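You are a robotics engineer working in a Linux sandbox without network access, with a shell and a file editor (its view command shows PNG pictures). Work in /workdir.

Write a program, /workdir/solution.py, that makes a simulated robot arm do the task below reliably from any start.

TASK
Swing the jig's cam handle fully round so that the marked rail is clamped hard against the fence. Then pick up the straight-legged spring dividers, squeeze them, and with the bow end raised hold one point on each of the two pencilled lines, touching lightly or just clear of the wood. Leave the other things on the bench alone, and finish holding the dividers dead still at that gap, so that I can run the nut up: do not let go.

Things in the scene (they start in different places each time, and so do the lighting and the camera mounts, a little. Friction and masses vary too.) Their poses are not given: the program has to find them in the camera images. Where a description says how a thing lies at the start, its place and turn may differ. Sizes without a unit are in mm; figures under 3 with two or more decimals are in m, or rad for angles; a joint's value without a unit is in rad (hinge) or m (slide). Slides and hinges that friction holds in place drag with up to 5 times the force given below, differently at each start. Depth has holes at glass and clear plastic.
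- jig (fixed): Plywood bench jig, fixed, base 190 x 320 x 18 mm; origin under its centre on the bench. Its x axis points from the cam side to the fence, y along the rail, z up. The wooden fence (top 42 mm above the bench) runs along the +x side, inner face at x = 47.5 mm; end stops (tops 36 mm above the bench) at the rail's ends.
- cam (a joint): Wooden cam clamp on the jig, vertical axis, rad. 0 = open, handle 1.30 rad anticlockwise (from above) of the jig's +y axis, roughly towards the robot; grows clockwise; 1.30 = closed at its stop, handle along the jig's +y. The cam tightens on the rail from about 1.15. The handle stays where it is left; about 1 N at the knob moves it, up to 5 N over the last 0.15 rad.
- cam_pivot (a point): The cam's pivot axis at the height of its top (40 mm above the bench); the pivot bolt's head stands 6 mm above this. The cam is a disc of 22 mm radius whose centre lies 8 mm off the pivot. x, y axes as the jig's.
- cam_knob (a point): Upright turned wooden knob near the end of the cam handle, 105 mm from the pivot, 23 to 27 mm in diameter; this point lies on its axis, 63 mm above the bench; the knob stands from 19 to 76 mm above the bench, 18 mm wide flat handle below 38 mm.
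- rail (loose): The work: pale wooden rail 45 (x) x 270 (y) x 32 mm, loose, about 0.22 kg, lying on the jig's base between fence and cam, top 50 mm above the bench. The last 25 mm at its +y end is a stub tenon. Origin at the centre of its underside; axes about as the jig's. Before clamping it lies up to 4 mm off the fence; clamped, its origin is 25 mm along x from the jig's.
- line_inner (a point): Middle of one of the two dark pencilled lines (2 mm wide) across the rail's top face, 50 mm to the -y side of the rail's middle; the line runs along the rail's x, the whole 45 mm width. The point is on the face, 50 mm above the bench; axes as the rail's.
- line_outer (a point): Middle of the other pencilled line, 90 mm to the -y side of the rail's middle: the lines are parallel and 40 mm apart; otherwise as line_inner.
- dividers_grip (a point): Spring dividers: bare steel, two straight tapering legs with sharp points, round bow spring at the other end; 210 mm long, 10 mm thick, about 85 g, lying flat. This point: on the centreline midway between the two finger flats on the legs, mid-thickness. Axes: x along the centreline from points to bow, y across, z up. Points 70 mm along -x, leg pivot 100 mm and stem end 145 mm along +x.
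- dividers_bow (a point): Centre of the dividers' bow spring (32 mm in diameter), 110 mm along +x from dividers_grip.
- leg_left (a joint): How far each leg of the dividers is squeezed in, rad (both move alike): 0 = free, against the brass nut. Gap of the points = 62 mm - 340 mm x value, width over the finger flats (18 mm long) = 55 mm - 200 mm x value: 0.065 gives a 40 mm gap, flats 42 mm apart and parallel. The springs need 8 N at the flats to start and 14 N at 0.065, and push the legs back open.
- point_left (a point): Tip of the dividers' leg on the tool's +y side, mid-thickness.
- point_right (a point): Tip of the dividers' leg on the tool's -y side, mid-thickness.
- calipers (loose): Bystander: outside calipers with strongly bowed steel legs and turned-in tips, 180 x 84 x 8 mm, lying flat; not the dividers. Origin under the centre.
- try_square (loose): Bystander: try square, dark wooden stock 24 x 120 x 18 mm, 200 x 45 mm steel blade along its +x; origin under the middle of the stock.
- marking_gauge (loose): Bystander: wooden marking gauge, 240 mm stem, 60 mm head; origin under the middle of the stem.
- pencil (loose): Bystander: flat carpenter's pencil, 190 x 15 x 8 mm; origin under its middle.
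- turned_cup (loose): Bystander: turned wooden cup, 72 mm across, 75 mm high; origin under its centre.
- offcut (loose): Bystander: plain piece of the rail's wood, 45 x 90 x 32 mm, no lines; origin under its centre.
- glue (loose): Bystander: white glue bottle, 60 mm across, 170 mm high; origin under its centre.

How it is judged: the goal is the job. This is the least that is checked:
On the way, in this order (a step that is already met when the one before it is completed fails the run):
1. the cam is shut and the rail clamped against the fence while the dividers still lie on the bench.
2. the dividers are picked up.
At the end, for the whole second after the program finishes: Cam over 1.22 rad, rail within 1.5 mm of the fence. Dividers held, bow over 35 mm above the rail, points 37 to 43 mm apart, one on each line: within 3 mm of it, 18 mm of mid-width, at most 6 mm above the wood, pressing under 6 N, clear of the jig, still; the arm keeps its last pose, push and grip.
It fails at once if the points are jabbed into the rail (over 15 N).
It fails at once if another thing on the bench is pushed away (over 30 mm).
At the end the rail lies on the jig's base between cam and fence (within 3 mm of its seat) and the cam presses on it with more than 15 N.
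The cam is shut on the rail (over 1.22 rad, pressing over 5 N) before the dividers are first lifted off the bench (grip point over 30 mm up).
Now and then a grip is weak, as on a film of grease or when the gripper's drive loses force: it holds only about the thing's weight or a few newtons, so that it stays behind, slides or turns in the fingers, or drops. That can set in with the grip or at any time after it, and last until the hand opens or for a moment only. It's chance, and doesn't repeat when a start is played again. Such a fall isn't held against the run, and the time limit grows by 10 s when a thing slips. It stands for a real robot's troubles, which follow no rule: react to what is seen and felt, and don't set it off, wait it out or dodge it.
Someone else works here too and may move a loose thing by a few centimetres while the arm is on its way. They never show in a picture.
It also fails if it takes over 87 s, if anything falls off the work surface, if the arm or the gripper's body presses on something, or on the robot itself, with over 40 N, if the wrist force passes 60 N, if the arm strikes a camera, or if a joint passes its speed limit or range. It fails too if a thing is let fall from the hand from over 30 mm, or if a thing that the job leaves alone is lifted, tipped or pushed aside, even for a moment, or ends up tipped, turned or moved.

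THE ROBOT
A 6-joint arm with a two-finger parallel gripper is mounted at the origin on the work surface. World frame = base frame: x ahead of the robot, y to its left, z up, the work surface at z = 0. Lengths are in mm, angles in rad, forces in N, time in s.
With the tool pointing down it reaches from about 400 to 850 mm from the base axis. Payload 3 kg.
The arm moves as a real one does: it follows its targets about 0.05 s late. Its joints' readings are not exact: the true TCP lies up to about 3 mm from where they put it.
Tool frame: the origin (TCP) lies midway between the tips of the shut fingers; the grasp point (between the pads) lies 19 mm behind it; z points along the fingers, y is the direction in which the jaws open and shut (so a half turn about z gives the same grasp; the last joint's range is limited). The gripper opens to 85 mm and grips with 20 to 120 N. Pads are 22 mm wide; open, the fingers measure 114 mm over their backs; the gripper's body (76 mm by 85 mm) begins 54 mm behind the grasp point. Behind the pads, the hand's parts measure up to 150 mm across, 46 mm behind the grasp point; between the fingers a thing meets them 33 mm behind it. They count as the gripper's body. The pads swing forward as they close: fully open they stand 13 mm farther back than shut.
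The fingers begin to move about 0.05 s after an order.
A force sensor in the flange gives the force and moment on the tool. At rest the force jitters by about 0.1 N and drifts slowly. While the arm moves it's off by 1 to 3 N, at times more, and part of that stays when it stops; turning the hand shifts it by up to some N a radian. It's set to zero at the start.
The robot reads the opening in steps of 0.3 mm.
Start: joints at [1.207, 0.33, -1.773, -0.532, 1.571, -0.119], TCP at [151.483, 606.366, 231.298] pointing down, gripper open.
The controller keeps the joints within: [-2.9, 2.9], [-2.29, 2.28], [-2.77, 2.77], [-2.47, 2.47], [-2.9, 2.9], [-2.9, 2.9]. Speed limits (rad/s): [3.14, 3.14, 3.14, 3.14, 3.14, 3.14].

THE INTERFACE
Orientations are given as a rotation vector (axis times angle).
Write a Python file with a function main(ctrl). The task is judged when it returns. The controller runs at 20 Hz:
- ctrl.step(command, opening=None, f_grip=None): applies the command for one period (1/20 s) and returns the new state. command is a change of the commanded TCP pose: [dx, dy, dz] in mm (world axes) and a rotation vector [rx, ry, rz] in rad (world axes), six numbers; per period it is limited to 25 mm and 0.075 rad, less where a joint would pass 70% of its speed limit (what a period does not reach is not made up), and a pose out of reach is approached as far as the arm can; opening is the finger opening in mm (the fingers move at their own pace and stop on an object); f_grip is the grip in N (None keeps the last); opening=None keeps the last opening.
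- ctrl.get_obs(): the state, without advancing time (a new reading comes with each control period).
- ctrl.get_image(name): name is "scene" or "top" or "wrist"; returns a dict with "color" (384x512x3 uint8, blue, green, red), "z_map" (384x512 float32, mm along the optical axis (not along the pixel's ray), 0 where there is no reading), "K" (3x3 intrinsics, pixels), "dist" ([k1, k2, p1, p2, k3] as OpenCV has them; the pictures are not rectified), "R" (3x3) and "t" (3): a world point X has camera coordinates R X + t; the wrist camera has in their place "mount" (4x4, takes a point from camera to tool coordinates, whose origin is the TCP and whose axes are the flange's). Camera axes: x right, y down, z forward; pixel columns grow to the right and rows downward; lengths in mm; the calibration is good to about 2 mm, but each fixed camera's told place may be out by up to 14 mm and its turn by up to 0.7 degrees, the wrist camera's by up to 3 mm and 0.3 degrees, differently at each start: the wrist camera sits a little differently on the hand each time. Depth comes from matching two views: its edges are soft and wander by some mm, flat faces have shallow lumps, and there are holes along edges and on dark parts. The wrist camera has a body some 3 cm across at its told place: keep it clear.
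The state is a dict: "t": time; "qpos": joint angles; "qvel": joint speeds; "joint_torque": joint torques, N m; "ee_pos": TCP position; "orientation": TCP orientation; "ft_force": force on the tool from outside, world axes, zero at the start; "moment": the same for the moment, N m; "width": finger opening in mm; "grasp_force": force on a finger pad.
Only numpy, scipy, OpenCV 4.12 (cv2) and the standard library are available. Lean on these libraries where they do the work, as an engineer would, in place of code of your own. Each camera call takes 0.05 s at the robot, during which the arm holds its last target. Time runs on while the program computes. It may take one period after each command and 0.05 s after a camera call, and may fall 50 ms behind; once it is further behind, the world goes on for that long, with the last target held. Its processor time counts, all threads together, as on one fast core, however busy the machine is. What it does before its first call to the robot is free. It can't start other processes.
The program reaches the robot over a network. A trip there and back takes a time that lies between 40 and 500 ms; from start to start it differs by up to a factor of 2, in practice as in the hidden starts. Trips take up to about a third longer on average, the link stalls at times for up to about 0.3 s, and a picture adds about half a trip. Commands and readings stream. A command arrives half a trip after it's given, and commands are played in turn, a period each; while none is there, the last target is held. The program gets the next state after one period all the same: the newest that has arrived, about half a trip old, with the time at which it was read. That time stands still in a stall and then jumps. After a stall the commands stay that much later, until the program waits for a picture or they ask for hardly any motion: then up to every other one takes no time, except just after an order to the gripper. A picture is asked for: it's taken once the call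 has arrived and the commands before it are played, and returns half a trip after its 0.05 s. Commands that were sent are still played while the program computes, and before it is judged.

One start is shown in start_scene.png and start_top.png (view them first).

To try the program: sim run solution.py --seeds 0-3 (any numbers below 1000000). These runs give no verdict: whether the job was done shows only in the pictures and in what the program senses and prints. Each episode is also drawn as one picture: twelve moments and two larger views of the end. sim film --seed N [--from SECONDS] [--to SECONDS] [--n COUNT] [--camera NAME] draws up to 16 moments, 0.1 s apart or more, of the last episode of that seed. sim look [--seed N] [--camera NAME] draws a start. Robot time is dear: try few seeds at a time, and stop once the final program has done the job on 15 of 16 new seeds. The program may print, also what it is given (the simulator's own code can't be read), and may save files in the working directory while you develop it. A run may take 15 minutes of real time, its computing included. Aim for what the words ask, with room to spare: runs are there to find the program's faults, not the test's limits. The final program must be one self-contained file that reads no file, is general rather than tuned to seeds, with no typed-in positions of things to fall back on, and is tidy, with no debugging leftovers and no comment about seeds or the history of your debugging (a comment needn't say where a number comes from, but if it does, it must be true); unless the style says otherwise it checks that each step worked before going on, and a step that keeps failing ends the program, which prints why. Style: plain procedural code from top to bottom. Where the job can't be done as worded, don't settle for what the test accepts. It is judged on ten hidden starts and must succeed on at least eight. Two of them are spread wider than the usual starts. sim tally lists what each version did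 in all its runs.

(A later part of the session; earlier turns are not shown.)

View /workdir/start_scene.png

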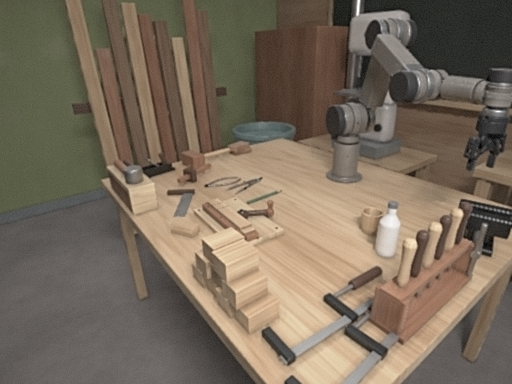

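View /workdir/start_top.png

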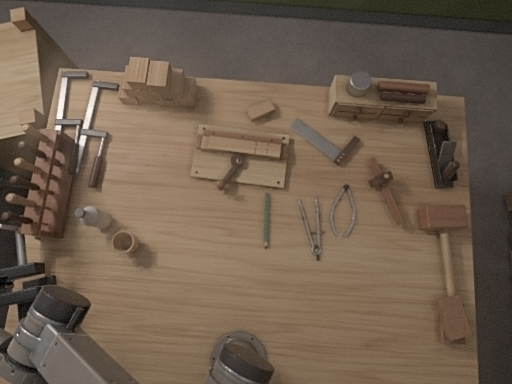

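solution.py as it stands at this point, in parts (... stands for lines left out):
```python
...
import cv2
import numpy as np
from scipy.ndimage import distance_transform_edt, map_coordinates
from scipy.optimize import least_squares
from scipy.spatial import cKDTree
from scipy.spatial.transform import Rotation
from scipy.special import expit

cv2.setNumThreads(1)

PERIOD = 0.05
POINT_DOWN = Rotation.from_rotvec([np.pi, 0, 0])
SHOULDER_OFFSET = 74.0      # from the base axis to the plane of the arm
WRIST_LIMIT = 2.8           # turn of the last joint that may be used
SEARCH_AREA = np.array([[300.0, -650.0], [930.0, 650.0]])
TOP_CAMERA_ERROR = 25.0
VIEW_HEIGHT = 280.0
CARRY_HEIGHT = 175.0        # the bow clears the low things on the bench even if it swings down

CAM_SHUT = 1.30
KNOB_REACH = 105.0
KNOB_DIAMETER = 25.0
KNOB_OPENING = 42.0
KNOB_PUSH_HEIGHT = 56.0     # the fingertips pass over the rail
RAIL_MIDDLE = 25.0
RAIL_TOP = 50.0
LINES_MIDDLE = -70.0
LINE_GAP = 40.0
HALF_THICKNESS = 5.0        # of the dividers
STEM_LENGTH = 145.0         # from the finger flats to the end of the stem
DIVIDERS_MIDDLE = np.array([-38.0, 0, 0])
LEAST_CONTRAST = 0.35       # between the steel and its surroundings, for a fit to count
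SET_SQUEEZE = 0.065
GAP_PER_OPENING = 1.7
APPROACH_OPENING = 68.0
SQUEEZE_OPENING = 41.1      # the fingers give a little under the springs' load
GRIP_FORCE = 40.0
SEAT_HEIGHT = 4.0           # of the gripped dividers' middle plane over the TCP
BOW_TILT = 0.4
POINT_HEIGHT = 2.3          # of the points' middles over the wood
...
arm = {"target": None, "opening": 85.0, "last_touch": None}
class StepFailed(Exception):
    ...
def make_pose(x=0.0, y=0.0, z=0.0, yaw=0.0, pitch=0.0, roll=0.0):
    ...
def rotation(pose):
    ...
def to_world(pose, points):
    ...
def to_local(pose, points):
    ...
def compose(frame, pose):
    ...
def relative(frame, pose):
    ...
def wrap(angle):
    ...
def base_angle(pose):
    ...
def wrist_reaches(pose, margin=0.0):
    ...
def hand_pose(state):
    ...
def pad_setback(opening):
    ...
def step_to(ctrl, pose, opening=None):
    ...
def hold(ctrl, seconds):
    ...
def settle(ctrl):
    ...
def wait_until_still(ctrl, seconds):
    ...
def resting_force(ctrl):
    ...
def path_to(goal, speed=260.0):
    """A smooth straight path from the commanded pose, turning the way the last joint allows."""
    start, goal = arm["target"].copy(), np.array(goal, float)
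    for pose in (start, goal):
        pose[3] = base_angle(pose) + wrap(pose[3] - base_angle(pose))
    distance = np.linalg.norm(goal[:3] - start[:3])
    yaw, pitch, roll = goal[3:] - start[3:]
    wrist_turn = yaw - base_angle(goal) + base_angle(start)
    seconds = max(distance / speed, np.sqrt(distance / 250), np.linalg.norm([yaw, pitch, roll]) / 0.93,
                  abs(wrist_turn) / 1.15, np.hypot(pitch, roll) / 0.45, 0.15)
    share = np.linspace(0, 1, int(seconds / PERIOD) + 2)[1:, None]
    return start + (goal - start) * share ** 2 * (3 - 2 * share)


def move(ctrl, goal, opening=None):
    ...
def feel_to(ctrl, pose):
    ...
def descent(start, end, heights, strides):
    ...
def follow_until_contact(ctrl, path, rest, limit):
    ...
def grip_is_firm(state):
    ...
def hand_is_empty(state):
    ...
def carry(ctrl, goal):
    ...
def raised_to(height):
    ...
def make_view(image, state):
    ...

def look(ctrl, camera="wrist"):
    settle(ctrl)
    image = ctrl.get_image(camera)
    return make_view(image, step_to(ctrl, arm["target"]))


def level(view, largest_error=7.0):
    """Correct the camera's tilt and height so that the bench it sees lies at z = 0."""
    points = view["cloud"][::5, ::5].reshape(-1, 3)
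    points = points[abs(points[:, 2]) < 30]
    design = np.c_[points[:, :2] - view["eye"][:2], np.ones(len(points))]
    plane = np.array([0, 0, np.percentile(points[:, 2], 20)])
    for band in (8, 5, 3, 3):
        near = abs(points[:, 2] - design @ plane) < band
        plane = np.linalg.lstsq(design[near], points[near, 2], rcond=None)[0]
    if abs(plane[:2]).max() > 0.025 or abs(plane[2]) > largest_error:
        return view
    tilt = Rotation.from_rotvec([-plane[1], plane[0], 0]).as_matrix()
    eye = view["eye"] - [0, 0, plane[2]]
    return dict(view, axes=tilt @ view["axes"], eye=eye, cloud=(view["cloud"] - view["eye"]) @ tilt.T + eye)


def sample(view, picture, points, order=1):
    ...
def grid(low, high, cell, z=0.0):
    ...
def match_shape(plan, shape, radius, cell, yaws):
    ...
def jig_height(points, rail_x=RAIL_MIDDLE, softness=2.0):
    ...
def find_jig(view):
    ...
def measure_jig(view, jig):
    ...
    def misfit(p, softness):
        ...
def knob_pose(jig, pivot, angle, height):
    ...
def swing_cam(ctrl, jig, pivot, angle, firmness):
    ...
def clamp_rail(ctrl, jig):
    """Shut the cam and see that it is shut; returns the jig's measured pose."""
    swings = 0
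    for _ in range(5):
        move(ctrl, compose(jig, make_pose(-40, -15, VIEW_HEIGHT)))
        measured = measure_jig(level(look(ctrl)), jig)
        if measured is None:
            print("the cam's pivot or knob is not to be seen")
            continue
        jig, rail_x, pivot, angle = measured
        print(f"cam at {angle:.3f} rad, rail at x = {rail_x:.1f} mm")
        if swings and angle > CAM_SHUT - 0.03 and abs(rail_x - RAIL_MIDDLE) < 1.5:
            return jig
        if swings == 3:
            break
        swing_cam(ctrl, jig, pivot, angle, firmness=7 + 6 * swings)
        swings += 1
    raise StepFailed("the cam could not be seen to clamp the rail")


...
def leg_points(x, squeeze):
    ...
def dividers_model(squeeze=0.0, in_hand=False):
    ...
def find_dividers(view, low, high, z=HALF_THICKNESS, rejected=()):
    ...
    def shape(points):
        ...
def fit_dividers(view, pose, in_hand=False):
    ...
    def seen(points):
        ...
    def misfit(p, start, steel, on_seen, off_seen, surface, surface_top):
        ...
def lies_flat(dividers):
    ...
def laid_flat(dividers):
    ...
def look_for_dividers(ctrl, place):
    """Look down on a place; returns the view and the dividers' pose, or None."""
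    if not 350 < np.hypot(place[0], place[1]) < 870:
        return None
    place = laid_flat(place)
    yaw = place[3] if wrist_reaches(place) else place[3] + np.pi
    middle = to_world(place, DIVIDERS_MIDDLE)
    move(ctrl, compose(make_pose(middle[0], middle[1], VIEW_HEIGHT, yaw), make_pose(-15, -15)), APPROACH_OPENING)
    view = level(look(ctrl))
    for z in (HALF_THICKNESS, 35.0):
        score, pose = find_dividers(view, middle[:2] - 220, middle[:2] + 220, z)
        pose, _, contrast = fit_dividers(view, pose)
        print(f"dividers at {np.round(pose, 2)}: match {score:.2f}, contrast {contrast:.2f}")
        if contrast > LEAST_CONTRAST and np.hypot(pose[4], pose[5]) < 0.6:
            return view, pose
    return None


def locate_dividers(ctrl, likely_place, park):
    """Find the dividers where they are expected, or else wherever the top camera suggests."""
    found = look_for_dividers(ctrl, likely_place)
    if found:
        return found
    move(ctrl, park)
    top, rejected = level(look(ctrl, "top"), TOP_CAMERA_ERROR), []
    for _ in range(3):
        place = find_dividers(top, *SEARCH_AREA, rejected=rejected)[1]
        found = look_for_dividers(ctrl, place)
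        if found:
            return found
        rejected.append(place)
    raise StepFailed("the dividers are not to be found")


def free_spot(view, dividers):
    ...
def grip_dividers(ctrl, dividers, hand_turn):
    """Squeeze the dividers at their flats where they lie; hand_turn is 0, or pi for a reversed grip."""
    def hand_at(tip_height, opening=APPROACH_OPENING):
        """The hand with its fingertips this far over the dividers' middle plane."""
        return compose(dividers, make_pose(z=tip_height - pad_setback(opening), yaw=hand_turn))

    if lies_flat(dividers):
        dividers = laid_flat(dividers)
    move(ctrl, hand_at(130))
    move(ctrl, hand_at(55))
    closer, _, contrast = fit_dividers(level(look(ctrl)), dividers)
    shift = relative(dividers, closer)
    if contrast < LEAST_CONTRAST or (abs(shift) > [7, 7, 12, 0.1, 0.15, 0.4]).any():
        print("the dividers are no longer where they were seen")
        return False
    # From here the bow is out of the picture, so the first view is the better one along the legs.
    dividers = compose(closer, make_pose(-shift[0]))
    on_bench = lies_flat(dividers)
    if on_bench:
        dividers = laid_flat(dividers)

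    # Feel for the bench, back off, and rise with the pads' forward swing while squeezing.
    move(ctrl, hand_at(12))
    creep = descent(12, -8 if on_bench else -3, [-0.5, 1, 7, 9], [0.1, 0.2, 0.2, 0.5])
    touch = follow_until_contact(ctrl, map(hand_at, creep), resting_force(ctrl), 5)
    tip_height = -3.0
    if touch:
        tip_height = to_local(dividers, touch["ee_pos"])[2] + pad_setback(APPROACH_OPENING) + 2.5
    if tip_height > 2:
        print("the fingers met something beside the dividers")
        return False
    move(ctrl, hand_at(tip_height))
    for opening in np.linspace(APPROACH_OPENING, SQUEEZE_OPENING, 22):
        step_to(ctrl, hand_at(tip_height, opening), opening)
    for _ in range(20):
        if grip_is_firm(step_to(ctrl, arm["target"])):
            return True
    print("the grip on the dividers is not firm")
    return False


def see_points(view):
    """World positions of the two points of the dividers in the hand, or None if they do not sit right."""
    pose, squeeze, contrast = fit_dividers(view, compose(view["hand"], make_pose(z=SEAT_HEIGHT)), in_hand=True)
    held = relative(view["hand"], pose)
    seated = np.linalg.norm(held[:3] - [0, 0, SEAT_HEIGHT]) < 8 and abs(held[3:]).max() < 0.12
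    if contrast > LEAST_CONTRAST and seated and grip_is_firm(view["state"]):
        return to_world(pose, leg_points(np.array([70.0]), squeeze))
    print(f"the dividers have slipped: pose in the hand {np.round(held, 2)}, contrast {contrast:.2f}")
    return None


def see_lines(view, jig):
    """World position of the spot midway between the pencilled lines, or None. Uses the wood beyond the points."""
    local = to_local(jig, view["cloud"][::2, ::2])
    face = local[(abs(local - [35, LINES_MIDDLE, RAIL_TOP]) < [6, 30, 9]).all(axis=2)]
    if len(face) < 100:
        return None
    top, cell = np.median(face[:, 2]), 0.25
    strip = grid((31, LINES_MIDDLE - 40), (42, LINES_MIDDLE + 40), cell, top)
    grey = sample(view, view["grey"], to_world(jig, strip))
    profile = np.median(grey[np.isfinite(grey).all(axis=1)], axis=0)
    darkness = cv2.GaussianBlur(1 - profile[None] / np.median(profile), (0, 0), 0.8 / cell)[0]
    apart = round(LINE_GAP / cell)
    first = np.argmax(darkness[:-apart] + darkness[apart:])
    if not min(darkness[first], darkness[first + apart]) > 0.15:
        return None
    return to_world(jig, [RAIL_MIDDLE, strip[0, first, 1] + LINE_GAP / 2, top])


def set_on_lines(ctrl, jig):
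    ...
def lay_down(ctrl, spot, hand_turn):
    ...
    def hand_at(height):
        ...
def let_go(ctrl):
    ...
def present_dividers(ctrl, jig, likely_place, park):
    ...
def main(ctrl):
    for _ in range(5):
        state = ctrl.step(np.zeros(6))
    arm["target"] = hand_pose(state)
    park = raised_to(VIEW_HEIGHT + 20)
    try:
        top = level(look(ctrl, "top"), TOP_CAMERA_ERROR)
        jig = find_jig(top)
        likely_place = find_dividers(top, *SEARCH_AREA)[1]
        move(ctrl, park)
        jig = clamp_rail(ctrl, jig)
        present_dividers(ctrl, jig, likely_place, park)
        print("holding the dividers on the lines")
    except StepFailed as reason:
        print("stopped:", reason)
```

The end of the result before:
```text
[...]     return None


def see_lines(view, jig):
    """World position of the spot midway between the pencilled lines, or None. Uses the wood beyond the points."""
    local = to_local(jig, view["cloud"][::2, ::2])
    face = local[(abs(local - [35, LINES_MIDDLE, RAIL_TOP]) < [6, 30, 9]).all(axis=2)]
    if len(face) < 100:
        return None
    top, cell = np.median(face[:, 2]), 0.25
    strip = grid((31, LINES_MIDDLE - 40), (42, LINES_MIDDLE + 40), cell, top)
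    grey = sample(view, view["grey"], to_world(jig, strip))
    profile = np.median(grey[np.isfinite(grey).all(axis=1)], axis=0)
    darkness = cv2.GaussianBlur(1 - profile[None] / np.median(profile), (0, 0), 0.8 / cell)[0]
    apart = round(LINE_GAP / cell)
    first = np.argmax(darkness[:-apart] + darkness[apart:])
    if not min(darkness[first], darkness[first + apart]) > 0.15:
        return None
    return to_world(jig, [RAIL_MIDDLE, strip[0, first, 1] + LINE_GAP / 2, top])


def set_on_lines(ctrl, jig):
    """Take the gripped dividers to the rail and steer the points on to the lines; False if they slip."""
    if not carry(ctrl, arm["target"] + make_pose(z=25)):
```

```bash
cd /workdir; python3 - <<'E'
s=open('solution.py').read()
def rep(a,b):
    global s
    assert s.count(a)==1,a
    s=s.replace(a,b)
rep('''    return start + (goal - start) * share ** 2 * (3 - 2 * share)
''','''    path = start + (goal - start) * share ** 2 * (3 - 2 * share)
    nearest = min(np.hypot(*start[:2]), np.hypot(*goal[:2]), 450)
    path[:, :2] *= np.maximum(nearest / np.linalg.norm(path[:, :2], axis=1, keepdims=True), 1)
    return path
''')
rep('"""A smooth straight path from the commanded pose, turning the way the last joint allows."""',
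    '"""A smooth path from the commanded pose: straight, but skirting the base, and turning as the last joint allows."""')
rep('''        print("the fingers met something beside the dividers")
''','''        print("the fingers met something beside the dividers")
        move(ctrl, hand_at(20))
''')
rep('''    move(ctrl, park)
    top, rejected''','''    move(ctrl, raised_to(VIEW_HEIGHT))
    move(ctrl, park)
    top, rejected''')
open('solution.py','w').write(s)
E
(cat solution.py dev/rec.py; echo '
_pd=present_dividers
def present_dividers(ctrl,jig,place,park): _pd(ctrl,jig,make_pose(650,-560,5,0),park)') > dev/injE.py; sim run dev/injE.py --seeds 22
```

```text
seed 22: ran (46.9 s, 0.94 s of it while the program computed)
  peaks (forces smoothed over 0.04 s; joint_speed as a share of its limit): {'wrist_N': 22.77, 'joint_speed': 0.53}
  printed:
    4.0 [1] cam at 0.041 rad, rail at x = 24.4 mm
    15.0 [2] cam at 1.306 rad, rail at x = 25.4 mm
    18.6 [3] dividers at [ 424.49 -350.97   -0.4    -2.98    0.03   -0.03]: match 0.44, contrast -0.06
    18.6 [3] dividers at [ 421.09 -408.07   16.3    -2.33   -0.26    0.36]: match 0.43, contrast -0.04
    28.1 [5] dividers at [ 486.57 -106.03    4.46    0.77   -0.      0.01]: match 0.85, contrast 0.67
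    41.2 [8] points 40.9 mm apart, [-1.2  0.1 14.5] mm from their aim
    43.8 [9] points 40.0 mm apart, [-1.   0.4 -0.4] mm from their aim
    44.0 [9] holding the dividers on the lines
    44.0 [9] after: ptp [0.005 0.004 0.005] qvel 0.0038115362359009003
    44.0 [9] data/run_21701408.pkl
seed 22 drawn, picture: /workdir/pics/film_27_22.png
1 run
```

```bash
cd /workdir; sim run solution.py --seeds 100-107
```

```text
seed 100: ran (58.33 s, 0.64 s of it while the program computed)
  peaks (forces smoothed over 0.04 s; joint_speed as a share of its limit): {'wrist_N': 22.2, 'joint_speed': 0.49}
  printed:
    cam at 0.449 rad, rail at x = 24.2 mm
    cam at 1.305 rad, rail at x = 25.3 mm
    dividers at [ 4.8654e+02 -1.2603e+02  4.2000e+00  2.8000e+00  1.0000e-02 -0.0000e+00]: match 0.93, contrast 0.63
    laying the dividers down to grip them afresh
    dividers at [ 489.19 -124.56    4.28   -3.04    0.      0.  ]: match 0.83, contrast 0.61
    points 40.8 mm apart, [-0.8 -0.1 10.8] mm from their aim
    points 39.8 mm apart, [0.2 0.4 0.2] mm from their aim
    holding the dividers on the lines
seed 101: ran (35.35 s, 0.6 s of it while the program computed)
  peaks (forces smoothed over 0.04 s; joint_speed as a share of its limit): {'wrist_N': 30.57, 'joint_speed': 0.49}
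  printed:
    cam at 0.303 rad, rail at x = 24.3 mm
    cam at 1.309 rad, rail at x = 25.5 mm
    dividers at [ 4.7976e+02 -2.4835e+02  4.5900e+00 -1.2400e+00 -1.0000e-02 -1.0000e-02]: match 0.92, contrast 0.65
    points 40.7 mm apart, [-0.2  2.7 13.4] mm from their aim
    points 40.2 mm apart, [ 0.1 -0.1  0.3] mm from their aim
    holding the dividers on the lines
seed 102: ran (65.39 s, 1.05 s of it while the program computed)
  peaks (forces smoothed over 0.04 s; joint_speed as a share of its limit): {'wrist_N': 26.2, 'joint_speed': 0.6}; upsets: ['dividers was moved 26 mm at 19.2 s']
  printed:
    cam at 0.263 rad, rail at x = 23.4 mm
    cam at 1.318 rad, rail at x = 25.4 mm
    dividers at [ 3.6693e+02 -4.0443e+02  4.0700e+00  1.9000e+00 -0.0000e+00 -1.0000e-02]: match 0.92, contrast 0.55
    the dividers are no longer where they were seen
    dividers at [ 343.23 -396.45    4.5     1.9    -0.      0.  ]: match 0.91, contrast 0.59
    laying the dividers down to grip them afresh
    dividers at [ 3.1268e+02 -3.9389e+02  4.3200e+00  1.4500e+00  0.0000e+00 -1.0000e-02]: match 0.85, contrast 0.53
    points 40.8 mm apart, [-1.4  0.9 16.1] mm from their aim
    points 39.7 mm apart, [-0.1  0.8  0.4] mm from their aim
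    holding the dividers on the lines
seed 103: ran (40.49 s, 0.62 s of it while the program computed)
  peaks (forces smoothed over 0.04 s; joint_speed as a share of its limit): {'wrist_N': 24.2, 'joint_speed': 0.49}; upsets: ['dividers was moved 18 mm at 17.3 s']
  printed:
    cam at 0.298 rad, rail at x = 24.6 mm
    cam at 1.294 rad, rail at x = 25.5 mm
    dividers at [ 4.8803e+02 -3.3270e+02  4.4200e+00 -1.3500e+00  0.0000e+00 -1.0000e-02]: match 0.87, contrast 0.51
    the dividers are no longer where they were seen
    dividers at [ 4.8785e+02 -3.5050e+02  4.5700e+00 -1.3500e+00  0.0000e+00 -1.0000e-02]: match 0.88, contrast 0.50
    points 40.8 mm apart, [ 2.5  2.5 11.8] mm from their aim
    points 40.0 mm apart, [0.2 0.4 0.7] mm from their aim
    holding the dividers on the lines
seed 104: ran (37.19 s, 0.57 s of it while the program computed)
  peaks (forces smoothed over 0.04 s; joint_speed as a share of its limit): {'wrist_N': 23.05, 'joint_speed': 0.48}
  printed:
    cam at 0.043 rad, rail at x = 23.6 mm
    cam at 1.314 rad, rail at x = 25.4 mm
    dividers at [ 5.1896e+02 -3.8231e+02  4.3200e+00  9.1000e-01 -0.0000e+00 -1.0000e-02]: match 0.92, contrast 0.56
    points 40.2 mm apart, [-1.   1.3 11.9] mm from their aim
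    points 40.2 mm apart, [ 0.2  0.  -0.1] mm from their aim
    holding the dividers on the lines
seed 105: ran (42.72 s, 0.74 s of it while the program computed)
  peaks (forces smoothed over 0.04 s; joint_speed as a share of its limit): {'wrist_N': 26.11, 'joint_speed': 0.5}; upsets: ['dividers was moved 29 mm at 19.1 s']
  printed:
    cam at 0.250 rad, rail at x = 23.3 mm
    cam at 1.309 rad, rail at x = 25.4 mm
    dividers at [ 577.32 -176.42    4.52   -2.68   -0.     -0.  ]: match 0.90, contrast 0.68
    the dividers are no longer where they were seen
    dividers at [ 5.9973e+02 -1.5691e+02  4.3300e+00 -2.6800e+00 -0.0000e+00  1.0000e-02]: match 0.90, contrast 0.67
    points 40.8 mm apart, [ 0.6  2.9 13.8] mm from their aim
    points 40.0 mm apart, [ 0.5 -0.1  0.1] mm from their aim
    holding the dividers on the lines
seed 106: ran (39.38 s, 0.72 s of it while the program computed)
  peaks (forces smoothed over 0.04 s; joint_speed as a share of its limit): {'wrist_N': 26.45, 'joint_speed': 0.47}
  printed:
    cam at 0.421 rad, rail at x = 23.3 mm
    cam at 1.313 rad, rail at x = 26.3 mm
    dividers at [ 4.2786e+02 -3.1025e+02  4.4600e+00 -2.7300e+00 -1.0000e-02 -0.0000e+00]: match 0.91, contrast 0.60
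    points 40.4 mm apart, [3.  3.1 9.7] mm from their aim
    points 39.9 mm apart, [-0.4  0.5  2. ] mm from their aim
    points 39.7 mm apart, [-0.9 -0.5  0.6] mm from their aim
    holding the dividers on the lines
seed 107: ran (39.51 s, 0.63 s of it while the program computed)
  peaks (forces smoothed over 0.04 s; joint_speed as a share of its limit): {'wrist_N': 22.56, 'joint_speed': 0.49}
  printed:
    cam at 0.361 rad, rail at x = 22.9 mm
    cam at 1.312 rad, rail at x = 25.4 mm
    dividers at [ 408.73 -371.82    4.37   -3.05   -0.     -0.  ]: match 0.91, contrast 0.68
    points 40.3 mm apart, [-1.5  0.7 14.3] mm from their aim
    points 40.0 mm apart, [-0.3  0.4  0.8] mm from their aim
    holding the dividers on the lines
seed 100 drawn, picture: /workdir/pics/film_35_100.png
seed 101 drawn, picture: /workdir/pics/film_35_101.png
seed 102 drawn, picture: /workdir/pics/film_35_102.png
seed 103 drawn, picture: /workdir/pics/film_35_103.png
seed 104 drawn, picture: /workdir/pics/film_35_104.png
seed 105 drawn, picture: /workdir/pics/film_35_105.png
seed 106 drawn, picture: /workdir/pics/film_35_106.png
seed 107 drawn, picture: /workdir/pics/film_35_107.png
8 run
```

```bash
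cd /workdir; python3 - <<'E'
import cv2,numpy as np
o=[cv2.resize(cv2.imread(f'pics/film_35_{s}.png')[675:],(1000,375),interpolation=cv2.INTER_AREA) for s in range(100,108)]
cv2.imwrite('m.png',np.vstack([np.hstack(o[i:i+2]) for i in range(0,8,2)]))
E
```

View /workdir/m.png

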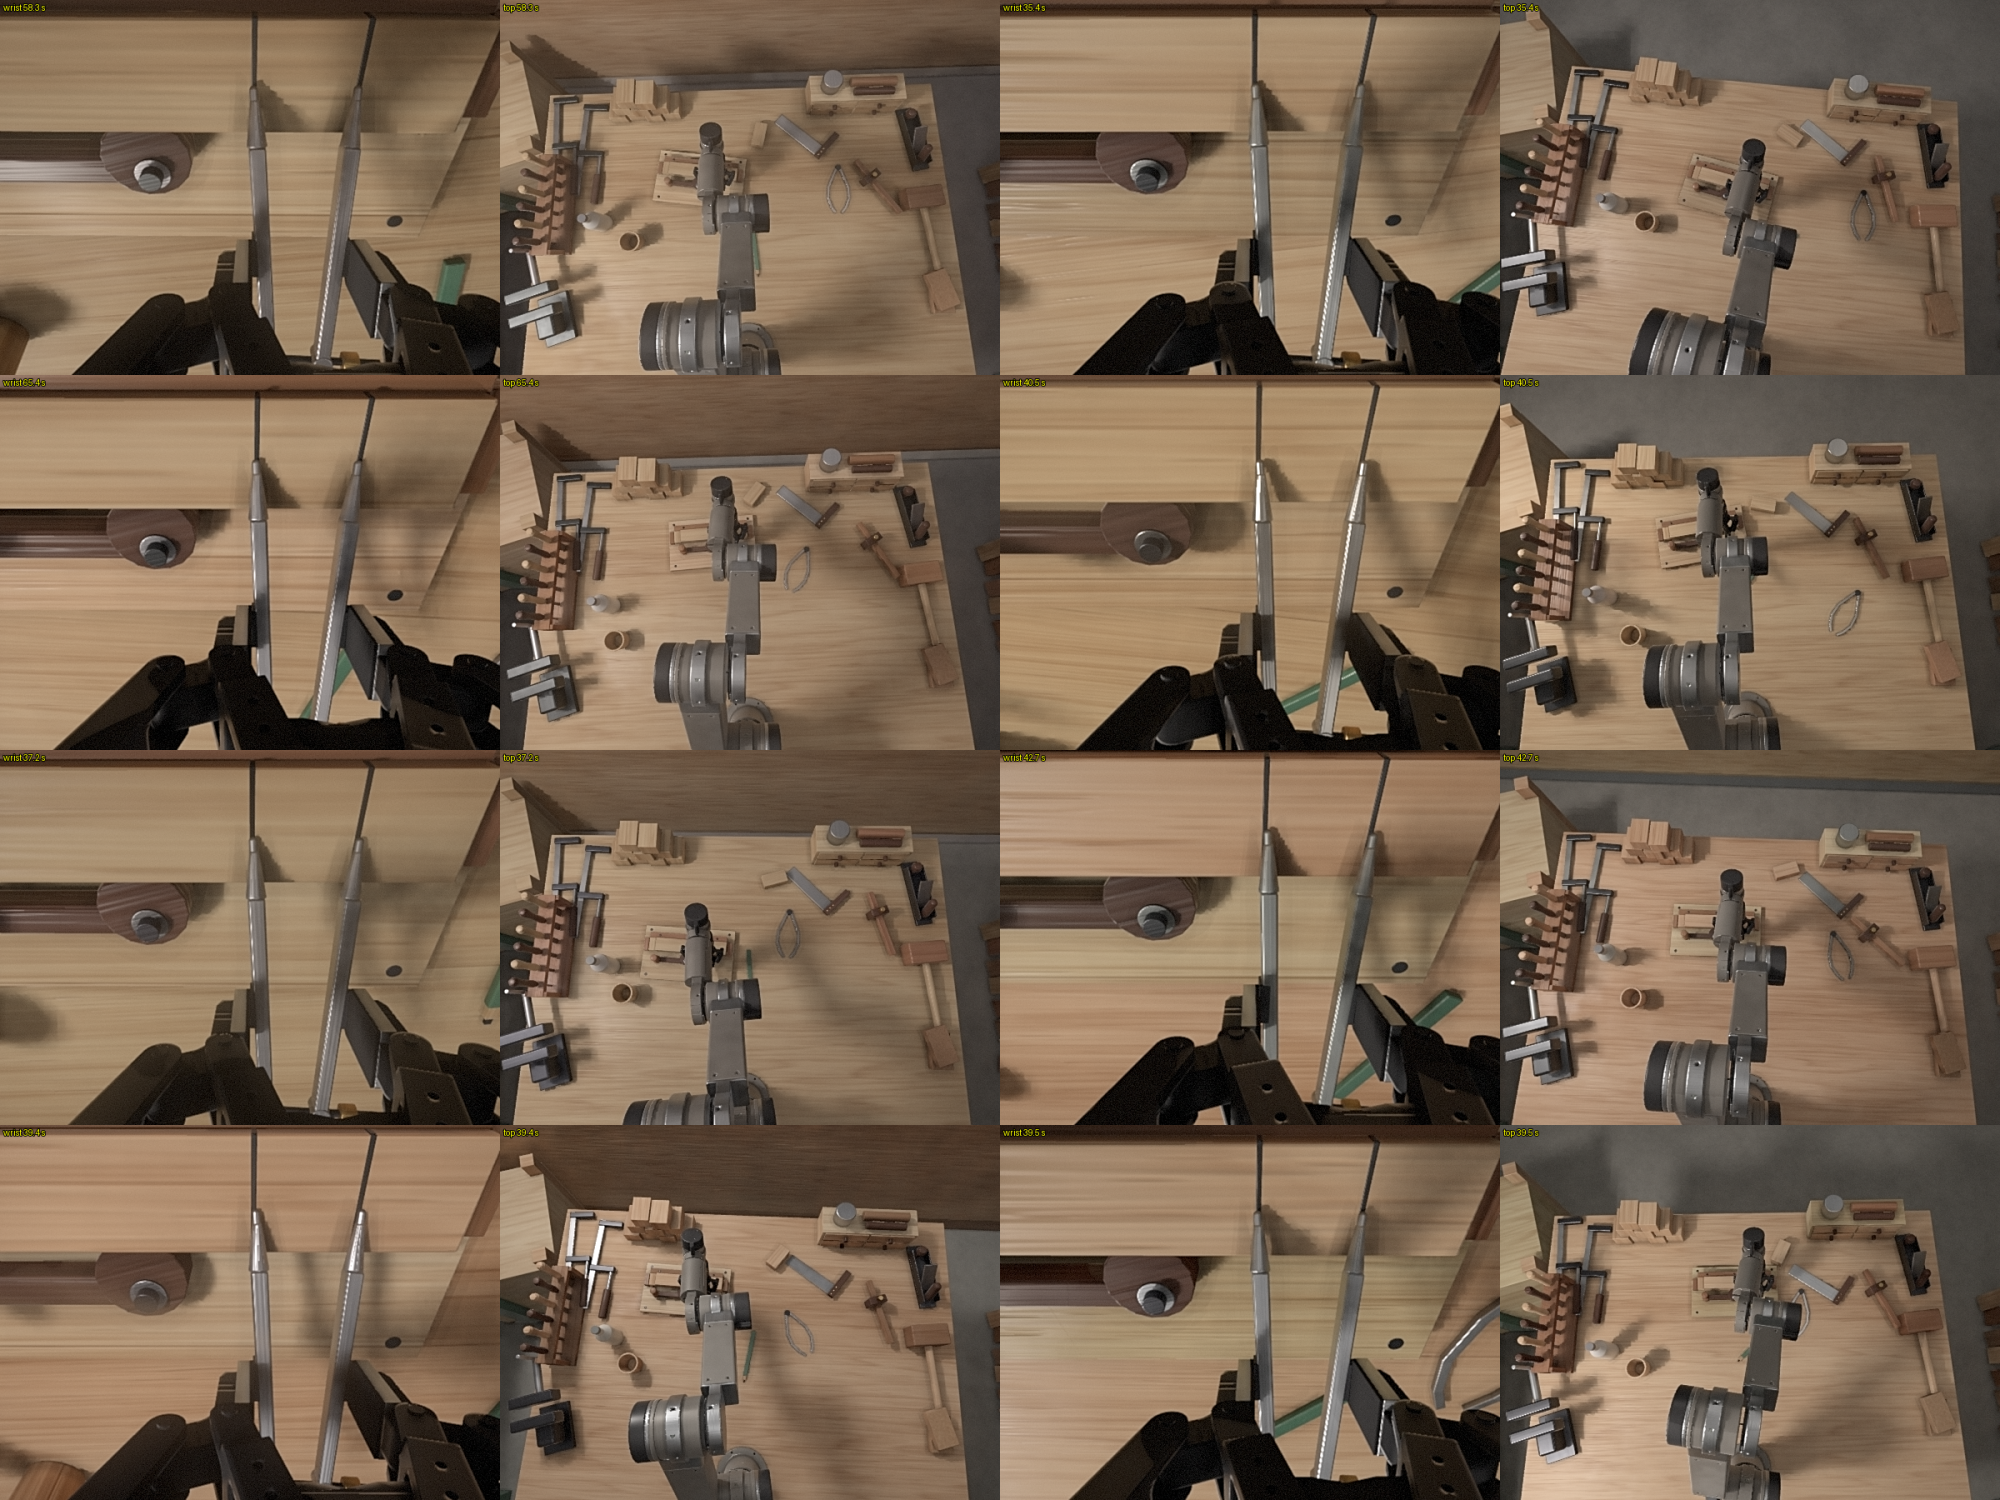

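```bash
cd /workdir; python3 - <<'E'
s=open('solution.py').read()
def rep(a,b):
    global s
    assert s.count(a)==1,a
    s=s.replace(a,b)
rep('[[300.0, -650.0], [930.0, 650.0]]','[[150.0, -720.0], [930.0, 650.0]]')
rep('abs(rail_x - RAIL_MIDDLE) < 1.5','rail_x > RAIL_MIDDLE - 1.5')
rep('print(f"dividers at {np.round(pose, 2)}: match','print(f"dividers at ({pose[0]:.0f}, {pose[1]:.0f}) mm, heading {pose[3]:.2f} rad: "\n              f"match')
open('solution.py','w').write(s)
E
cat > dev/t5.py <<'E'
import sys; sys.path.insert(0,'.')
import pickle,glob,time
from solution import *
np.set_printoptions(precision=2,suppress=True,linewidth=170)
rng=np.random.default_rng(0)
for f in sorted(glob.glob('data/run_21[5-9]*'))[1:]:
    log,imgs=pickle.load(open(f,'rb'))
    V=lambda k:make_view(*imgs[k][1:])
    t=time.time();top=level(V(0),25);j=find_jig(top);s,d=find_dividers(top,*SEARCH_AREA);dt=time.time()-t
    s2=find_dividers(top,*SEARCH_AREA,rejected=[d])[0]
    k=3 if '21542986' in f else 2
    v=level(V(k)); r=measure_jig(v,j); R=[]
    for i in range(5):
        q=measure_jig(v,r[0]+make_pose(*rng.uniform(-25,25,2),0,rng.uniform(-.08,.08))); R.append(np.r_[q[0][:2],q[0][3]*100,q[1],q[3]*100])
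    print(f[-12:],'%.2f %.2f'%(s,s2),d[[0,1,3]],'jig',r[0][[0,1,3]],r[2],'spread',np.ptp(R,axis=0),round(dt,2))
E
python3 dev/t5.py
```

```text
21542986.pkl 0.80 0.54 [ 463.14 -259.77   -1.46] jig [523.6  106.07   0.  ] [-23.71  -0.25] spread [0.05 1.2  0.05 0.04 0.07] 0.75
21588121.pkl 0.72 0.53 [ 510.94 -306.48   -2.44] jig [609.52 202.56   0.  ] [-24.33   0.93] spread [0.04 0.93 0.03 0.03 0.05] 0.45
21588405.pkl 0.84 0.55 [ 559.29 -217.33    3.02] jig [644.95  60.72  -0.01] [-24.42   0.25] spread [0.05 0.84 0.05 0.03 0.05] 0.54
21588800.pkl 0.68 0.55 [ 522.06 -372.32    0.78] jig [582.39  70.86  -0.18] [-24.48  -0.47] spread [0.4  0.92 0.48 0.14 0.49] 0.55
21605040.pkl 0.84 0.57 [ 631.12 -112.49    0.85] jig [596.16 245.41   0.05] [-24.9   -0.75] spread [0.18 0.64 0.26 0.06 0.22] 0.71
21605464.pkl 0.72 0.54 [ 454.91 -157.67    1.76] jig [510.97 209.26  -0.12] [-24.56   0.24] spread [0.08 0.46 0.06 0.03 0.08] 0.62
21606015.pkl 0.80 0.56 [ 480.29 -279.96    1.97] jig [624.24  39.08  -0.  ] [-24.54   0.02] spread [0.12 0.91 0.17 0.06 0.13] 0.74
21610220.pkl 0.72 0.55 [ 468.3  -244.03   -2.79] jig [626.3  190.02  -0.1 ] [-24.34  -0.26] spread [0.51 1.34 0.62 0.15 0.68] 0.54
21610242.pkl 0.79 0.54 [ 538.23 -253.61   -0.2 ] jig [532.2  227.54  -0.14] [-24.77   0.28] spread [0.08 0.63 0.14 0.02 0.14] 0.47
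21614128.pkl 0.75 0.53 [ 502.49 -283.97   -1.53] jig [531.45 169.89   0.11] [-23.64   0.95] spread [0.1  1.07 0.06 0.02 0.07] 0.6
21627725.pkl 0.73 0.51 [ 578.07 -236.8     0.92] jig [613.42 119.85  -0.21] [-24.41   0.28] spread [0.36 1.51 0.36 0.15 0.31] 0.69
21627727.pkl 0.84 0.55 [591.29 -36.96   1.97] jig [603.51 252.72  -0.15] [-23.93   0.45] spread [0.08 0.53 0.16 0.03 0.17] 0.7
21627915.pkl 0.80 0.53 [ 498.3  -271.03   -2.79] jig [499.   249.21   0.12] [-24.27   0.36] spread [0.08 0.61 0.11 0.02 0.13] 0.61
21630776.pkl 0.87 0.54 [ 533.28 -226.01    2.39] jig [459.85 295.2    0.06] [-24.05  -0.19] spread [0.21 0.32 0.32 0.07 0.36] 0.6
21632215.pkl 0.64 0.57 [ 512.92 -309.08   -1.25] jig [637.99 192.75  -0.09] [-24.87   0.47] spread [0.29 0.63 0.33 0.07 0.3 ] 0.59
21632409.pkl 0.82 0.52 [ 552.68 -267.     -2.23] jig [582.39 269.5   -0.03] [-24.43   0.16] spread [0.21 0.62 0.34 0.09 0.35] 0.61
21632800.pkl 0.80 0.53 [ 581.   -233.68    0.01] jig [546.12 262.44   0.09] [-23.77  -0.21] spread [0.1  1.37 0.04 0.02 0.04] 0.62
21638116.pkl 0.87 0.52 [550.29 -61.33   3.02] jig [534.3  291.44   0.11] [-24.53  -0.06] spread [0.24 0.08 0.3  0.09 0.34] 0.6
21647694.pkl 0.84 0.55 [591.29 -36.96   1.97] jig [603.71 253.09  -0.15] [-24.06   0.05] spread [0.07 0.4  0.05 0.02 0.05] 0.53
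21654636.pkl 0.64 0.57 [ 512.92 -309.08   -1.25] jig [638.02 192.81  -0.09] [-24.81   0.37] spread [0.04 0.74 0.03 0.03 0.04] 0.59
21660890.pkl 0.84 0.57 [ 631.12 -112.49    0.85] jig [595.89 244.85   0.05] [-24.5   -0.21] spread [0.06 1.02 0.09 0.03 0.1 ] 0.59
21680914.pkl 0.78 0.54 [ 393.3  -319.03   -2.79] jig [607.04 113.16  -0.01] [-24.42   0.27] spread [0.08 0.94 0.14 0.02 0.16] 0.61
21688436.pkl 0.79 0.54 [ 491.29 -277.39   -2.51] jig [598.25 245.47  -0.18] [-24.26   0.42] spread [0.4  0.57 0.37 0.07 0.43] 0.6
21689014.pkl 0.75 0.51 [ 503.18 -277.81   -1.67] jig [610.19 232.55   0.02] [-25.     0.01] spread [0.04 0.62 0.16 0.02 0.17] 0.68
21701408.pkl 0.80 0.56 [ 480.06 -108.32    0.78] jig [529.06 171.87   0.2 ] [-24.75   0.41] spread [0.21 0.82 0.11 0.04 0.14] 0.61
```

```bash
cd /workdir; (cat solution.py dev/rec.py; echo '
def present_dividers(*a): raise StepFailed("dev: cam only")') > dev/cam.py; sim run dev/cam.py --seeds 106; f=$(ls -t data/run* | head -1); cat > dev/t6.py <<'E'
import sys; sys.path.insert(0,'.')
import pickle
from solution import *
np.set_printoptions(precision=3,suppress=True,linewidth=170)
log,imgs=pickle.load(open(sys.argv[1],'rb'))
V=lambda k:make_view(*imgs[k][1:])
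j=find_jig(level(V(0),25));print(j);o=[]
for k in (1,2):
    v0=V(k);v=level(v0);print(v['eye']-v0['eye'],Rotation.from_matrix(v['axes']@v0['axes'].T).as_rotvec());r=measure_jig(v,j);print(r);j=r[0]
    L=to_local(j,v['cloud']);d=np.nan_to_num(L[...,2]-jig_height(L,r[1],1))
    o+=[imgs[k][1]['color'],cv2.applyColorMap(np.clip(128+d*12,0,255).astype(np.uint8),cv2.COLORMAP_TURBO)]
cv2.imwrite('m.png',np.hstack(o))
E
python3 dev/t6.py $f
```

View /workdir/m.png

```text
seed 106: ran (17.72 s, 0.47 s of it while the program computed)
  peaks (forces smoothed over 0.04 s; joint_speed as a share of its limit): {'wrist_N': 21.28, 'joint_speed': 0.47}
  printed:
    4.4 [1] cam at 0.415 rad, rail at x = 23.2 mm
    14.8 [2] cam at 1.314 rad, rail at x = 26.2 mm
    14.8 [2] stopped: dev: cam only
    14.8 [2] after: ptp [0.238 0.199 0.274] qvel 0.02522805192465821
    14.8 [2] data/run_21734278.pkl
seed 106 drawn, picture: /workdir/pics/film_36_106.png
1 run
[624.   228.     0.    -0.05   0.     0.  ]
[ 0.     0.    -6.746] [-0.002  0.002 -0.   ]
(array([625.54 , 237.684,   0.   ,  -0.045,   0.   ,   0.   ]), np.float64(23.17204765612621), array([-23.67 ,   0.221]), np.float64(0.4145956217058103))
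[0. 0. 0.] [0. 0. 0.]
(array([626.652, 239.603,   0.   ,  -0.045,   0.   ,   0.   ]), np.float64(26.15854240676301), array([-24.739,  -1.182]), np.float64(1.3138565658743213))
```

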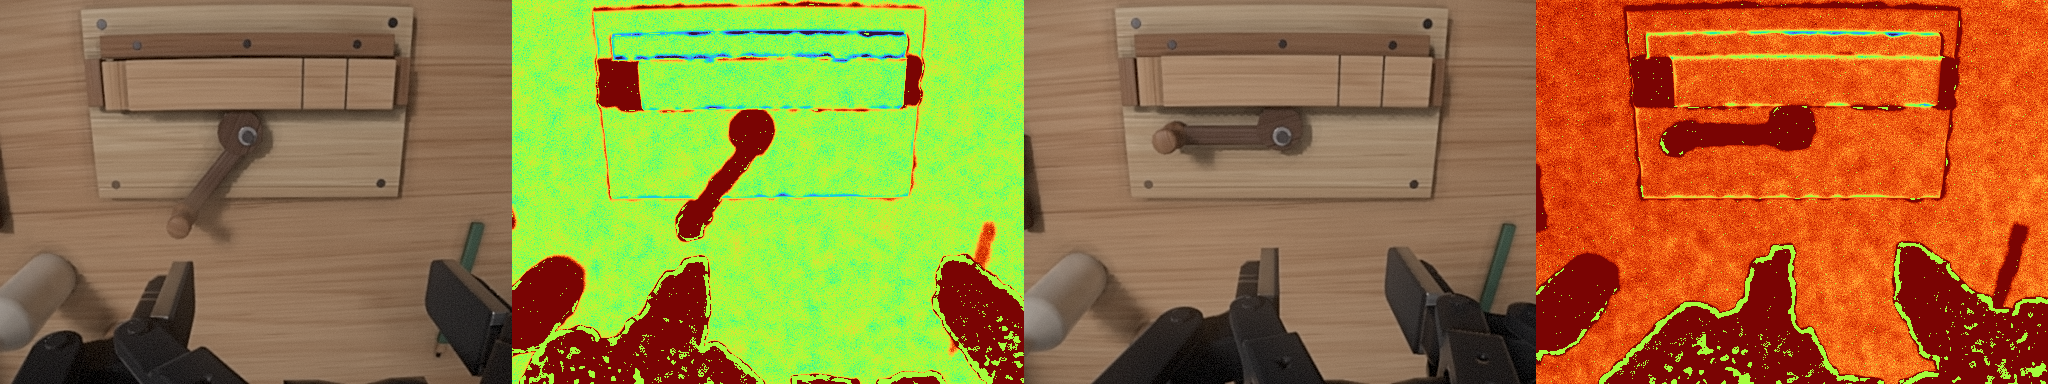

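```bash
cd /workdir; python3 - <<'E'
s=open('solution.py').read()
def rep(a,b):
    global s
    assert s.count(a)==1,a
    s=s.replace(a,b)
rep('largest_error=7.0','largest_error=12.0')
rep('< [6, 30, 9])','< [6, 30, 12])')
rep('SEAT_HEIGHT]) < 8 and','SEAT_HEIGHT]) < 9 and')
rep('descent(12, -8 if on_bench else -3, [-0.5, 1, 7, 9]','descent(12, -9.5 if on_bench else -3, [0, 1.5, 7, 9]')
rep('if tip_height > 2:','if tip_height > 3.5:')
open('solution.py','w').write(s)
E
python3 dev/t6.py data/run_21734278.pkl; awk 'length>120{print FNR": "length}' solution.py; sim run solution.py --seeds 200-215
```

```text
[624.   228.     0.    -0.05   0.     0.  ]
[ 0.     0.    -6.746] [-0.002  0.002 -0.   ]
(array([625.54 , 237.684,   0.   ,  -0.045,   0.   ,   0.   ]), np.float64(23.17204765612621), array([-23.67 ,   0.221]), np.float64(0.4145956217058103))
[ 0.     0.    -7.052] [-0.002  0.002 -0.   ]
(array([625.773, 238.271,   0.   ,  -0.045,   0.   ,   0.   ]), np.float64(25.3565573453965), array([-23.811,  -0.506]), np.float64(1.299026541203316))
seed 200: ran (48.37 s, 1.03 s of it while the program computed)
  peaks (forces smoothed over 0.04 s; joint_speed as a share of its limit): {'wrist_N': 25.04, 'joint_speed': 0.48}
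  printed:
    cam at 0.169 rad, rail at x = 24.0 mm
    cam at 1.303 rad, rail at x = 25.5 mm
    dividers at (546, -348) mm, heading 0.56 rad: match 0.92, contrast 0.67
    points 40.8 mm apart, [ 0.7 -0.4 15.1] mm from their aim
    points 39.8 mm apart, [-1.9  1.3  0.5] mm from their aim
    points 39.9 mm apart, [1.9 0.3 0.2] mm from their aim
    points 39.8 mm apart, [-1.4 -0.1  1.1] mm from their aim
    points 39.9 mm apart, [ 1.6  0.1 -0.2] mm from their aim
    points 40.0 mm apart, [-0.   0.1 -0.1] mm from their aim
    holding the dividers on the lines
seed 201: ran (36.31 s, 0.5 s of it while the program computed)
  peaks (forces smoothed over 0.04 s; joint_speed as a share of its limit): {'wrist_N': 24.11, 'joint_speed': 0.49}
  printed:
    cam at 0.153 rad, rail at x = 24.4 mm
    cam at 1.313 rad, rail at x = 25.5 mm
    dividers at (666, -83) mm, heading -1.85 rad: match 0.88, contrast 0.65
    points 40.7 mm apart, [ 0.1  2.4 14.7] mm from their aim
    points 40.0 mm apart, [ 0.4 -0.1  0.6] mm from their aim
    holding the dividers on the lines
seed 202: ran (37.31 s, 0.92 s of it while the program computed)
  peaks (forces smoothed over 0.04 s; joint_speed as a share of its limit): {'wrist_N': 29.78, 'joint_speed': 0.58}
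  printed:
    cam at 0.377 rad, rail at x = 23.5 mm
    cam at 1.306 rad, rail at x = 25.4 mm
    dividers at (564, -297) mm, heading 1.52 rad: match 0.85, contrast 0.69
    points 41.0 mm apart, [ 0.   1.3 12.9] mm from their aim
    points 40.0 mm apart, [0.6 0.3 0.1] mm from their aim
    holding the dividers on the lines
seed 203: ran (40.95 s, 0.87 s of it while the program computed)
  peaks (forces smoothed over 0.04 s; joint_speed as a share of its limit): {'wrist_N': 28.88, 'joint_speed': 0.49}; upsets: ['dividers was moved 23 mm at 18.6 s']
  printed:
    cam at 0.194 rad, rail at x = 23.8 mm
    cam at 1.308 rad, rail at x = 25.5 mm
    dividers at (503, -166) mm, heading -0.18 rad: match 0.91, contrast 0.62
    the dividers are no longer where they were seen
    dividers at (492, -146) mm, heading -0.18 rad: match 0.92, contrast 0.63
    points 40.7 mm apart, [-0.1  0.2 16.4] mm from their aim
    points 39.9 mm apart, [0.1 0.2 0.7] mm from their aim
    holding the dividers on the lines
seed 204: ran (38.46 s, 0.72 s of it while the program computed)
  peaks (forces smoothed over 0.04 s; joint_speed as a share of its limit): {'wrist_N': 22.47, 'joint_speed': 0.48}
  printed:
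    cam at 0.124 rad, rail at x = 22.5 mm
    cam at 1.305 rad, rail at x = 25.4 mm
    dividers at (537, -168) mm, heading -2.73 rad: match 0.93, contrast 0.66
    points 40.8 mm apart, [-1.2  1.7 15.3] mm from their aim
    points 39.6 mm apart, [-0.2 -0.2 -0. ] mm from their aim
    holding the dividers on the lines
seed 205: ran (41.64 s, 1.27 s of it while the program computed)
  peaks (forces smoothed over 0.04 s; joint_speed as a share of its limit): {'wrist_N': 21.36, 'joint_speed': 0.48}; upsets: ['dividers was moved 21 mm at 18.1 s']
  printed:
    cam at 0.069 rad, rail at x = 23.6 mm
    cam at 1.303 rad, rail at x = 25.4 mm
    dividers at (562, -287) mm, heading -0.65 rad: match 0.70, contrast 0.68
    the dividers are no longer where they were seen
    dividers at (559, -308) mm, heading -0.65 rad: match 0.83, contrast 0.68
    points 40.7 mm apart, [ 0.3  2.5 12.7] mm from their aim
    points 40.1 mm apart, [ 0.5 -0.2 -0.1] mm from their aim
    holding the dividers on the lines
seed 206: ran (43.03 s, 0.75 s of it while the program computed)
  peaks (forces smoothed over 0.04 s; joint_speed as a share of its limit): {'wrist_N': 27.42, 'joint_speed': 0.59}; upsets: ['dividers was moved 22 mm at 18.7 s']
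  printed:
    cam at 0.363 rad, rail at x = 24.3 mm
    cam at 1.297 rad, rail at x = 25.4 mm
    dividers at (468, -294) mm, heading 1.91 rad: match 0.91, contrast 0.59
    the dividers are no longer where they were seen
    dividers at (460, -273) mm, heading 1.91 rad: match 0.91, contrast 0.59
    points 41.0 mm apart, [-1.5  0.7 16.5] mm from their aim
    points 40.2 mm apart, [ 1.1  0.4 -0.5] mm from their aim
    holding the dividers on the lines
seed 207: ran (44.33 s, 0.71 s of it while the program computed)
  peaks (forces smoothed over 0.04 s; joint_speed as a share of its limit): {'wrist_N': 23.99, 'joint_speed': 0.48}; upsets: ['dividers was moved 16 mm at 18.9 s']
  printed:
    cam at 0.108 rad, rail at x = 25.3 mm
    cam at 1.301 rad, rail at x = 25.5 mm
    dividers at (425, -298) mm, heading -2.83 rad: match 0.70, contrast 0.67
    the dividers are no longer where they were seen
    dividers at (441, -296) mm, heading -2.83 rad: match 0.67, contrast 0.67
    points 40.5 mm apart, [-2.2 -0.5 14.8] mm from their aim
    points 39.9 mm apart, [-0.1  0.5  0.6] mm from their aim
    holding the dividers on the lines
seed 208: ran (38.28 s, 0.8 s of it while the program computed)
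  peaks (forces smoothed over 0.04 s; joint_speed as a share of its limit): {'wrist_N': 28.05, 'joint_speed': 0.49}
  printed:
    cam at 0.389 rad, rail at x = 24.7 mm
    cam at 1.309 rad, rail at x = 25.4 mm
    dividers at (583, -186) mm, heading -0.69 rad: match 0.92, contrast 0.64
    points 40.8 mm apart, [-0.6  0.3 12.4] mm from their aim
    points 39.9 mm apart, [-0.6  1.3  0.9] mm from their aim
    points 40.0 mm apart, [ 0.5 -0.3 -0.4] mm from their aim
    holding the dividers on the lines
seed 209: ran (36.88 s, 0.83 s of it while the program computed)
  peaks (forces smoothed over 0.04 s; joint_speed as a share of its limit): {'wrist_N': 22.27, 'joint_speed': 0.49}
  printed:
    cam at 0.057 rad, rail at x = 23.9 mm
    cam at 1.300 rad, rail at x = 25.3 mm
    dividers at (534, -160) mm, heading -0.53 rad: match 0.90, contrast 0.68
    points 40.0 mm apart, [-0.9  0.4 11. ] mm from their aim
    points 40.5 mm apart, [ 1.1  0.6 -0.4] mm from their aim
    points 40.1 mm apart, [ 0.6 -0.   0.5] mm from their aim
    holding the dividers on the lines
seed 210: stopped at 87.00 s: out of time (87.0 s, 1.12 s of it while the program computed)
  peaks (forces smoothed over 0.04 s; joint_speed as a share of its limit): {'wrist_N': 19.38, 'joint_speed': 0.55}; upsets: ['dividers was moved 23 mm at 18.7 s']
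  printed:
    cam at 0.184 rad, rail at x = 23.3 mm
    cam at 1.315 rad, rail at x = 25.4 mm
    dividers at (651, -144) mm, heading 1.23 rad: match 0.87, contrast 0.71
    the dividers are no longer where they were seen
    dividers at (632, -157) mm, heading 1.23 rad: match 0.87, contrast 0.71
    the dividers have slipped: pose in the hand [ 2.84 -7.84  4.   -0.06  0.    0.06], contrast -0.00
    laying the dividers down to grip them afresh
    dividers at (633, -158) mm, heading 1.21 rad: match 0.94, contrast 0.71
    points 40.5 mm apart, [-2.5  1.  13.7] mm from their aim
    the dividers have slipped: pose in the hand [-3.74 -6.96  1.18 -0.09 -0.04  0.05], contrast -0.00
    laying the dividers down to grip them afresh
    dividers at (633, -159) mm, heading 1.18 rad: match 0.91, contrast 0.72
seed 211: ran (45.23 s, 0.89 s of it while the program computed)
  peaks (forces smoothed over 0.04 s; joint_speed as a share of its limit): {'wrist_N': 33.37, 'joint_speed': 0.5}; upsets: ['dividers was moved 22 mm at 18.6 s']
  printed:
    cam at 0.310 rad, rail at x = 24.4 mm
    cam at 1.301 rad, rail at x = 25.4 mm
    dividers at (444, -339) mm, heading -0.11 rad: match 0.92, contrast 0.60
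    the dividers are no longer where they were seen
    dividers at (465, -331) mm, heading -0.11 rad: match 0.91, contrast 0.62
    points 40.5 mm apart, [-0.9  0.5 12.6] mm from their aim
    points 39.9 mm apart, [0.6 1.2 0.3] mm from their aim
    points 40.0 mm apart, [0.6 0.1 0.6] mm from their aim
    holding the dividers on the lines
seed 212: ran (35.88 s, 0.72 s of it while the program computed)
  peaks (forces smoothed over 0.04 s; joint_speed as a share of its limit): {'wrist_N': 20.33, 'joint_speed': 0.48}
  printed:
    cam at 0.279 rad, rail at x = 22.9 mm
    cam at 1.305 rad, rail at x = 25.4 mm
    dividers at (588, -258) mm, heading -1.37 rad: match 0.89, contrast 0.71
    points 40.9 mm apart, [ 1.4  2.7 11.1] mm from their aim
    points 40.1 mm apart, [0.1 0.8 0.2] mm from their aim
    holding the dividers on the lines
seed 213: ran (38.86 s, 0.78 s of it while the program computed)
  peaks (forces smoothed over 0.04 s; joint_speed as a share of its limit): {'wrist_N': 24.64, 'joint_speed': 0.49}
  printed:
    cam at 0.429 rad, rail at x = 24.4 mm
    cam at 1.300 rad, rail at x = 25.4 mm
    dividers at (478, -176) mm, heading 3.06 rad: match 0.86, contrast 0.65
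    points 40.9 mm apart, [ 1.1  2.8 12.5] mm from their aim
    points 39.9 mm apart, [-0.3 -0.1  0.7] mm from their aim
    holding the dividers on the lines
seed 214: ran (42.61 s, 1.17 s of it while the program computed)
  peaks (forces smoothed over 0.04 s; joint_speed as a share of its limit): {'wrist_N': 24.07, 'joint_speed': 0.5}; upsets: ['dividers was moved 24 mm at 18.6 s']
  printed:
    cam at 0.112 rad, rail at x = 24.1 mm
    cam at 1.291 rad, rail at x = 25.5 mm
    dividers at (515, -238) mm, heading -2.10 rad: match 0.92, contrast 0.70
    the dividers are no longer where they were seen
    dividers at (529, -257) mm, heading -2.10 rad: match 0.93, contrast 0.69
    points 40.5 mm apart, [ 1.7  2.7 14. ] mm from their aim
    points 40.0 mm apart, [-0.3  0.   0. ] mm from their aim
    holding the dividers on the lines
seed 215: ran (46.84 s, 0.67 s of it while the program computed)
  peaks (forces smoothed over 0.04 s; joint_speed as a share of its limit): {'wrist_N': 21.75, 'joint_speed': 0.59}; upsets: ['dividers was moved 25 mm at 17.4 s']
  printed:
    cam at 0.259 rad, rail at x = 24.0 mm
    cam at 1.291 rad, rail at x = 25.4 mm
    dividers at (382, -350) mm, heading 1.44 rad: match 0.85, contrast 0.51
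    the dividers are no longer where they were seen
    dividers at (365, -331) mm, heading 1.44 rad: match 0.85, contrast 0.49
    points 40.6 mm apart, [ 1.4  2.7 13.7] mm from their aim
    points 39.5 mm apart, [-1.4  0.5  1.1] mm from their aim
    points 39.7 mm apart, [1.6 0.3 0.3] mm from their aim
    points 40.0 mm apart, [ 0.4 -0.5 -0. ] mm from their aim
    holding the dividers on the lines
seed 200 drawn, picture: /workdir/pics/film_52_200.png
seed 201 drawn, picture: /workdir/pics/film_52_201.png
seed 202 drawn, picture: /workdir/pics/film_52_202.png
seed 203 drawn, picture: /workdir/pics/film_52_203.png
seed 204 drawn, picture: /workdir/pics/film_52_204.png
seed 205 drawn, picture: /workdir/pics/film_52_205.png
seed 206 drawn, picture: /workdir/pics/film_52_206.png
seed 207 drawn, picture: /workdir/pics/film_52_207.png
seed 208 drawn, picture: /workdir/pics/film_52_208.png
seed 209 drawn, picture: /workdir/pics/film_52_209.png
seed 210 drawn, picture: /workdir/pics/film_52_210.png
seed 211 drawn, picture: /workdir/pics/film_52_211.png
seed 212 drawn, picture: /workdir/pics/film_52_212.png
seed 213 drawn, picture: /workdir/pics/film_52_213.png
seed 214 drawn, picture: /workdir/pics/film_52_214.png
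seed 215 drawn, picture: /workdir/pics/film_52_215.png
16 run
```

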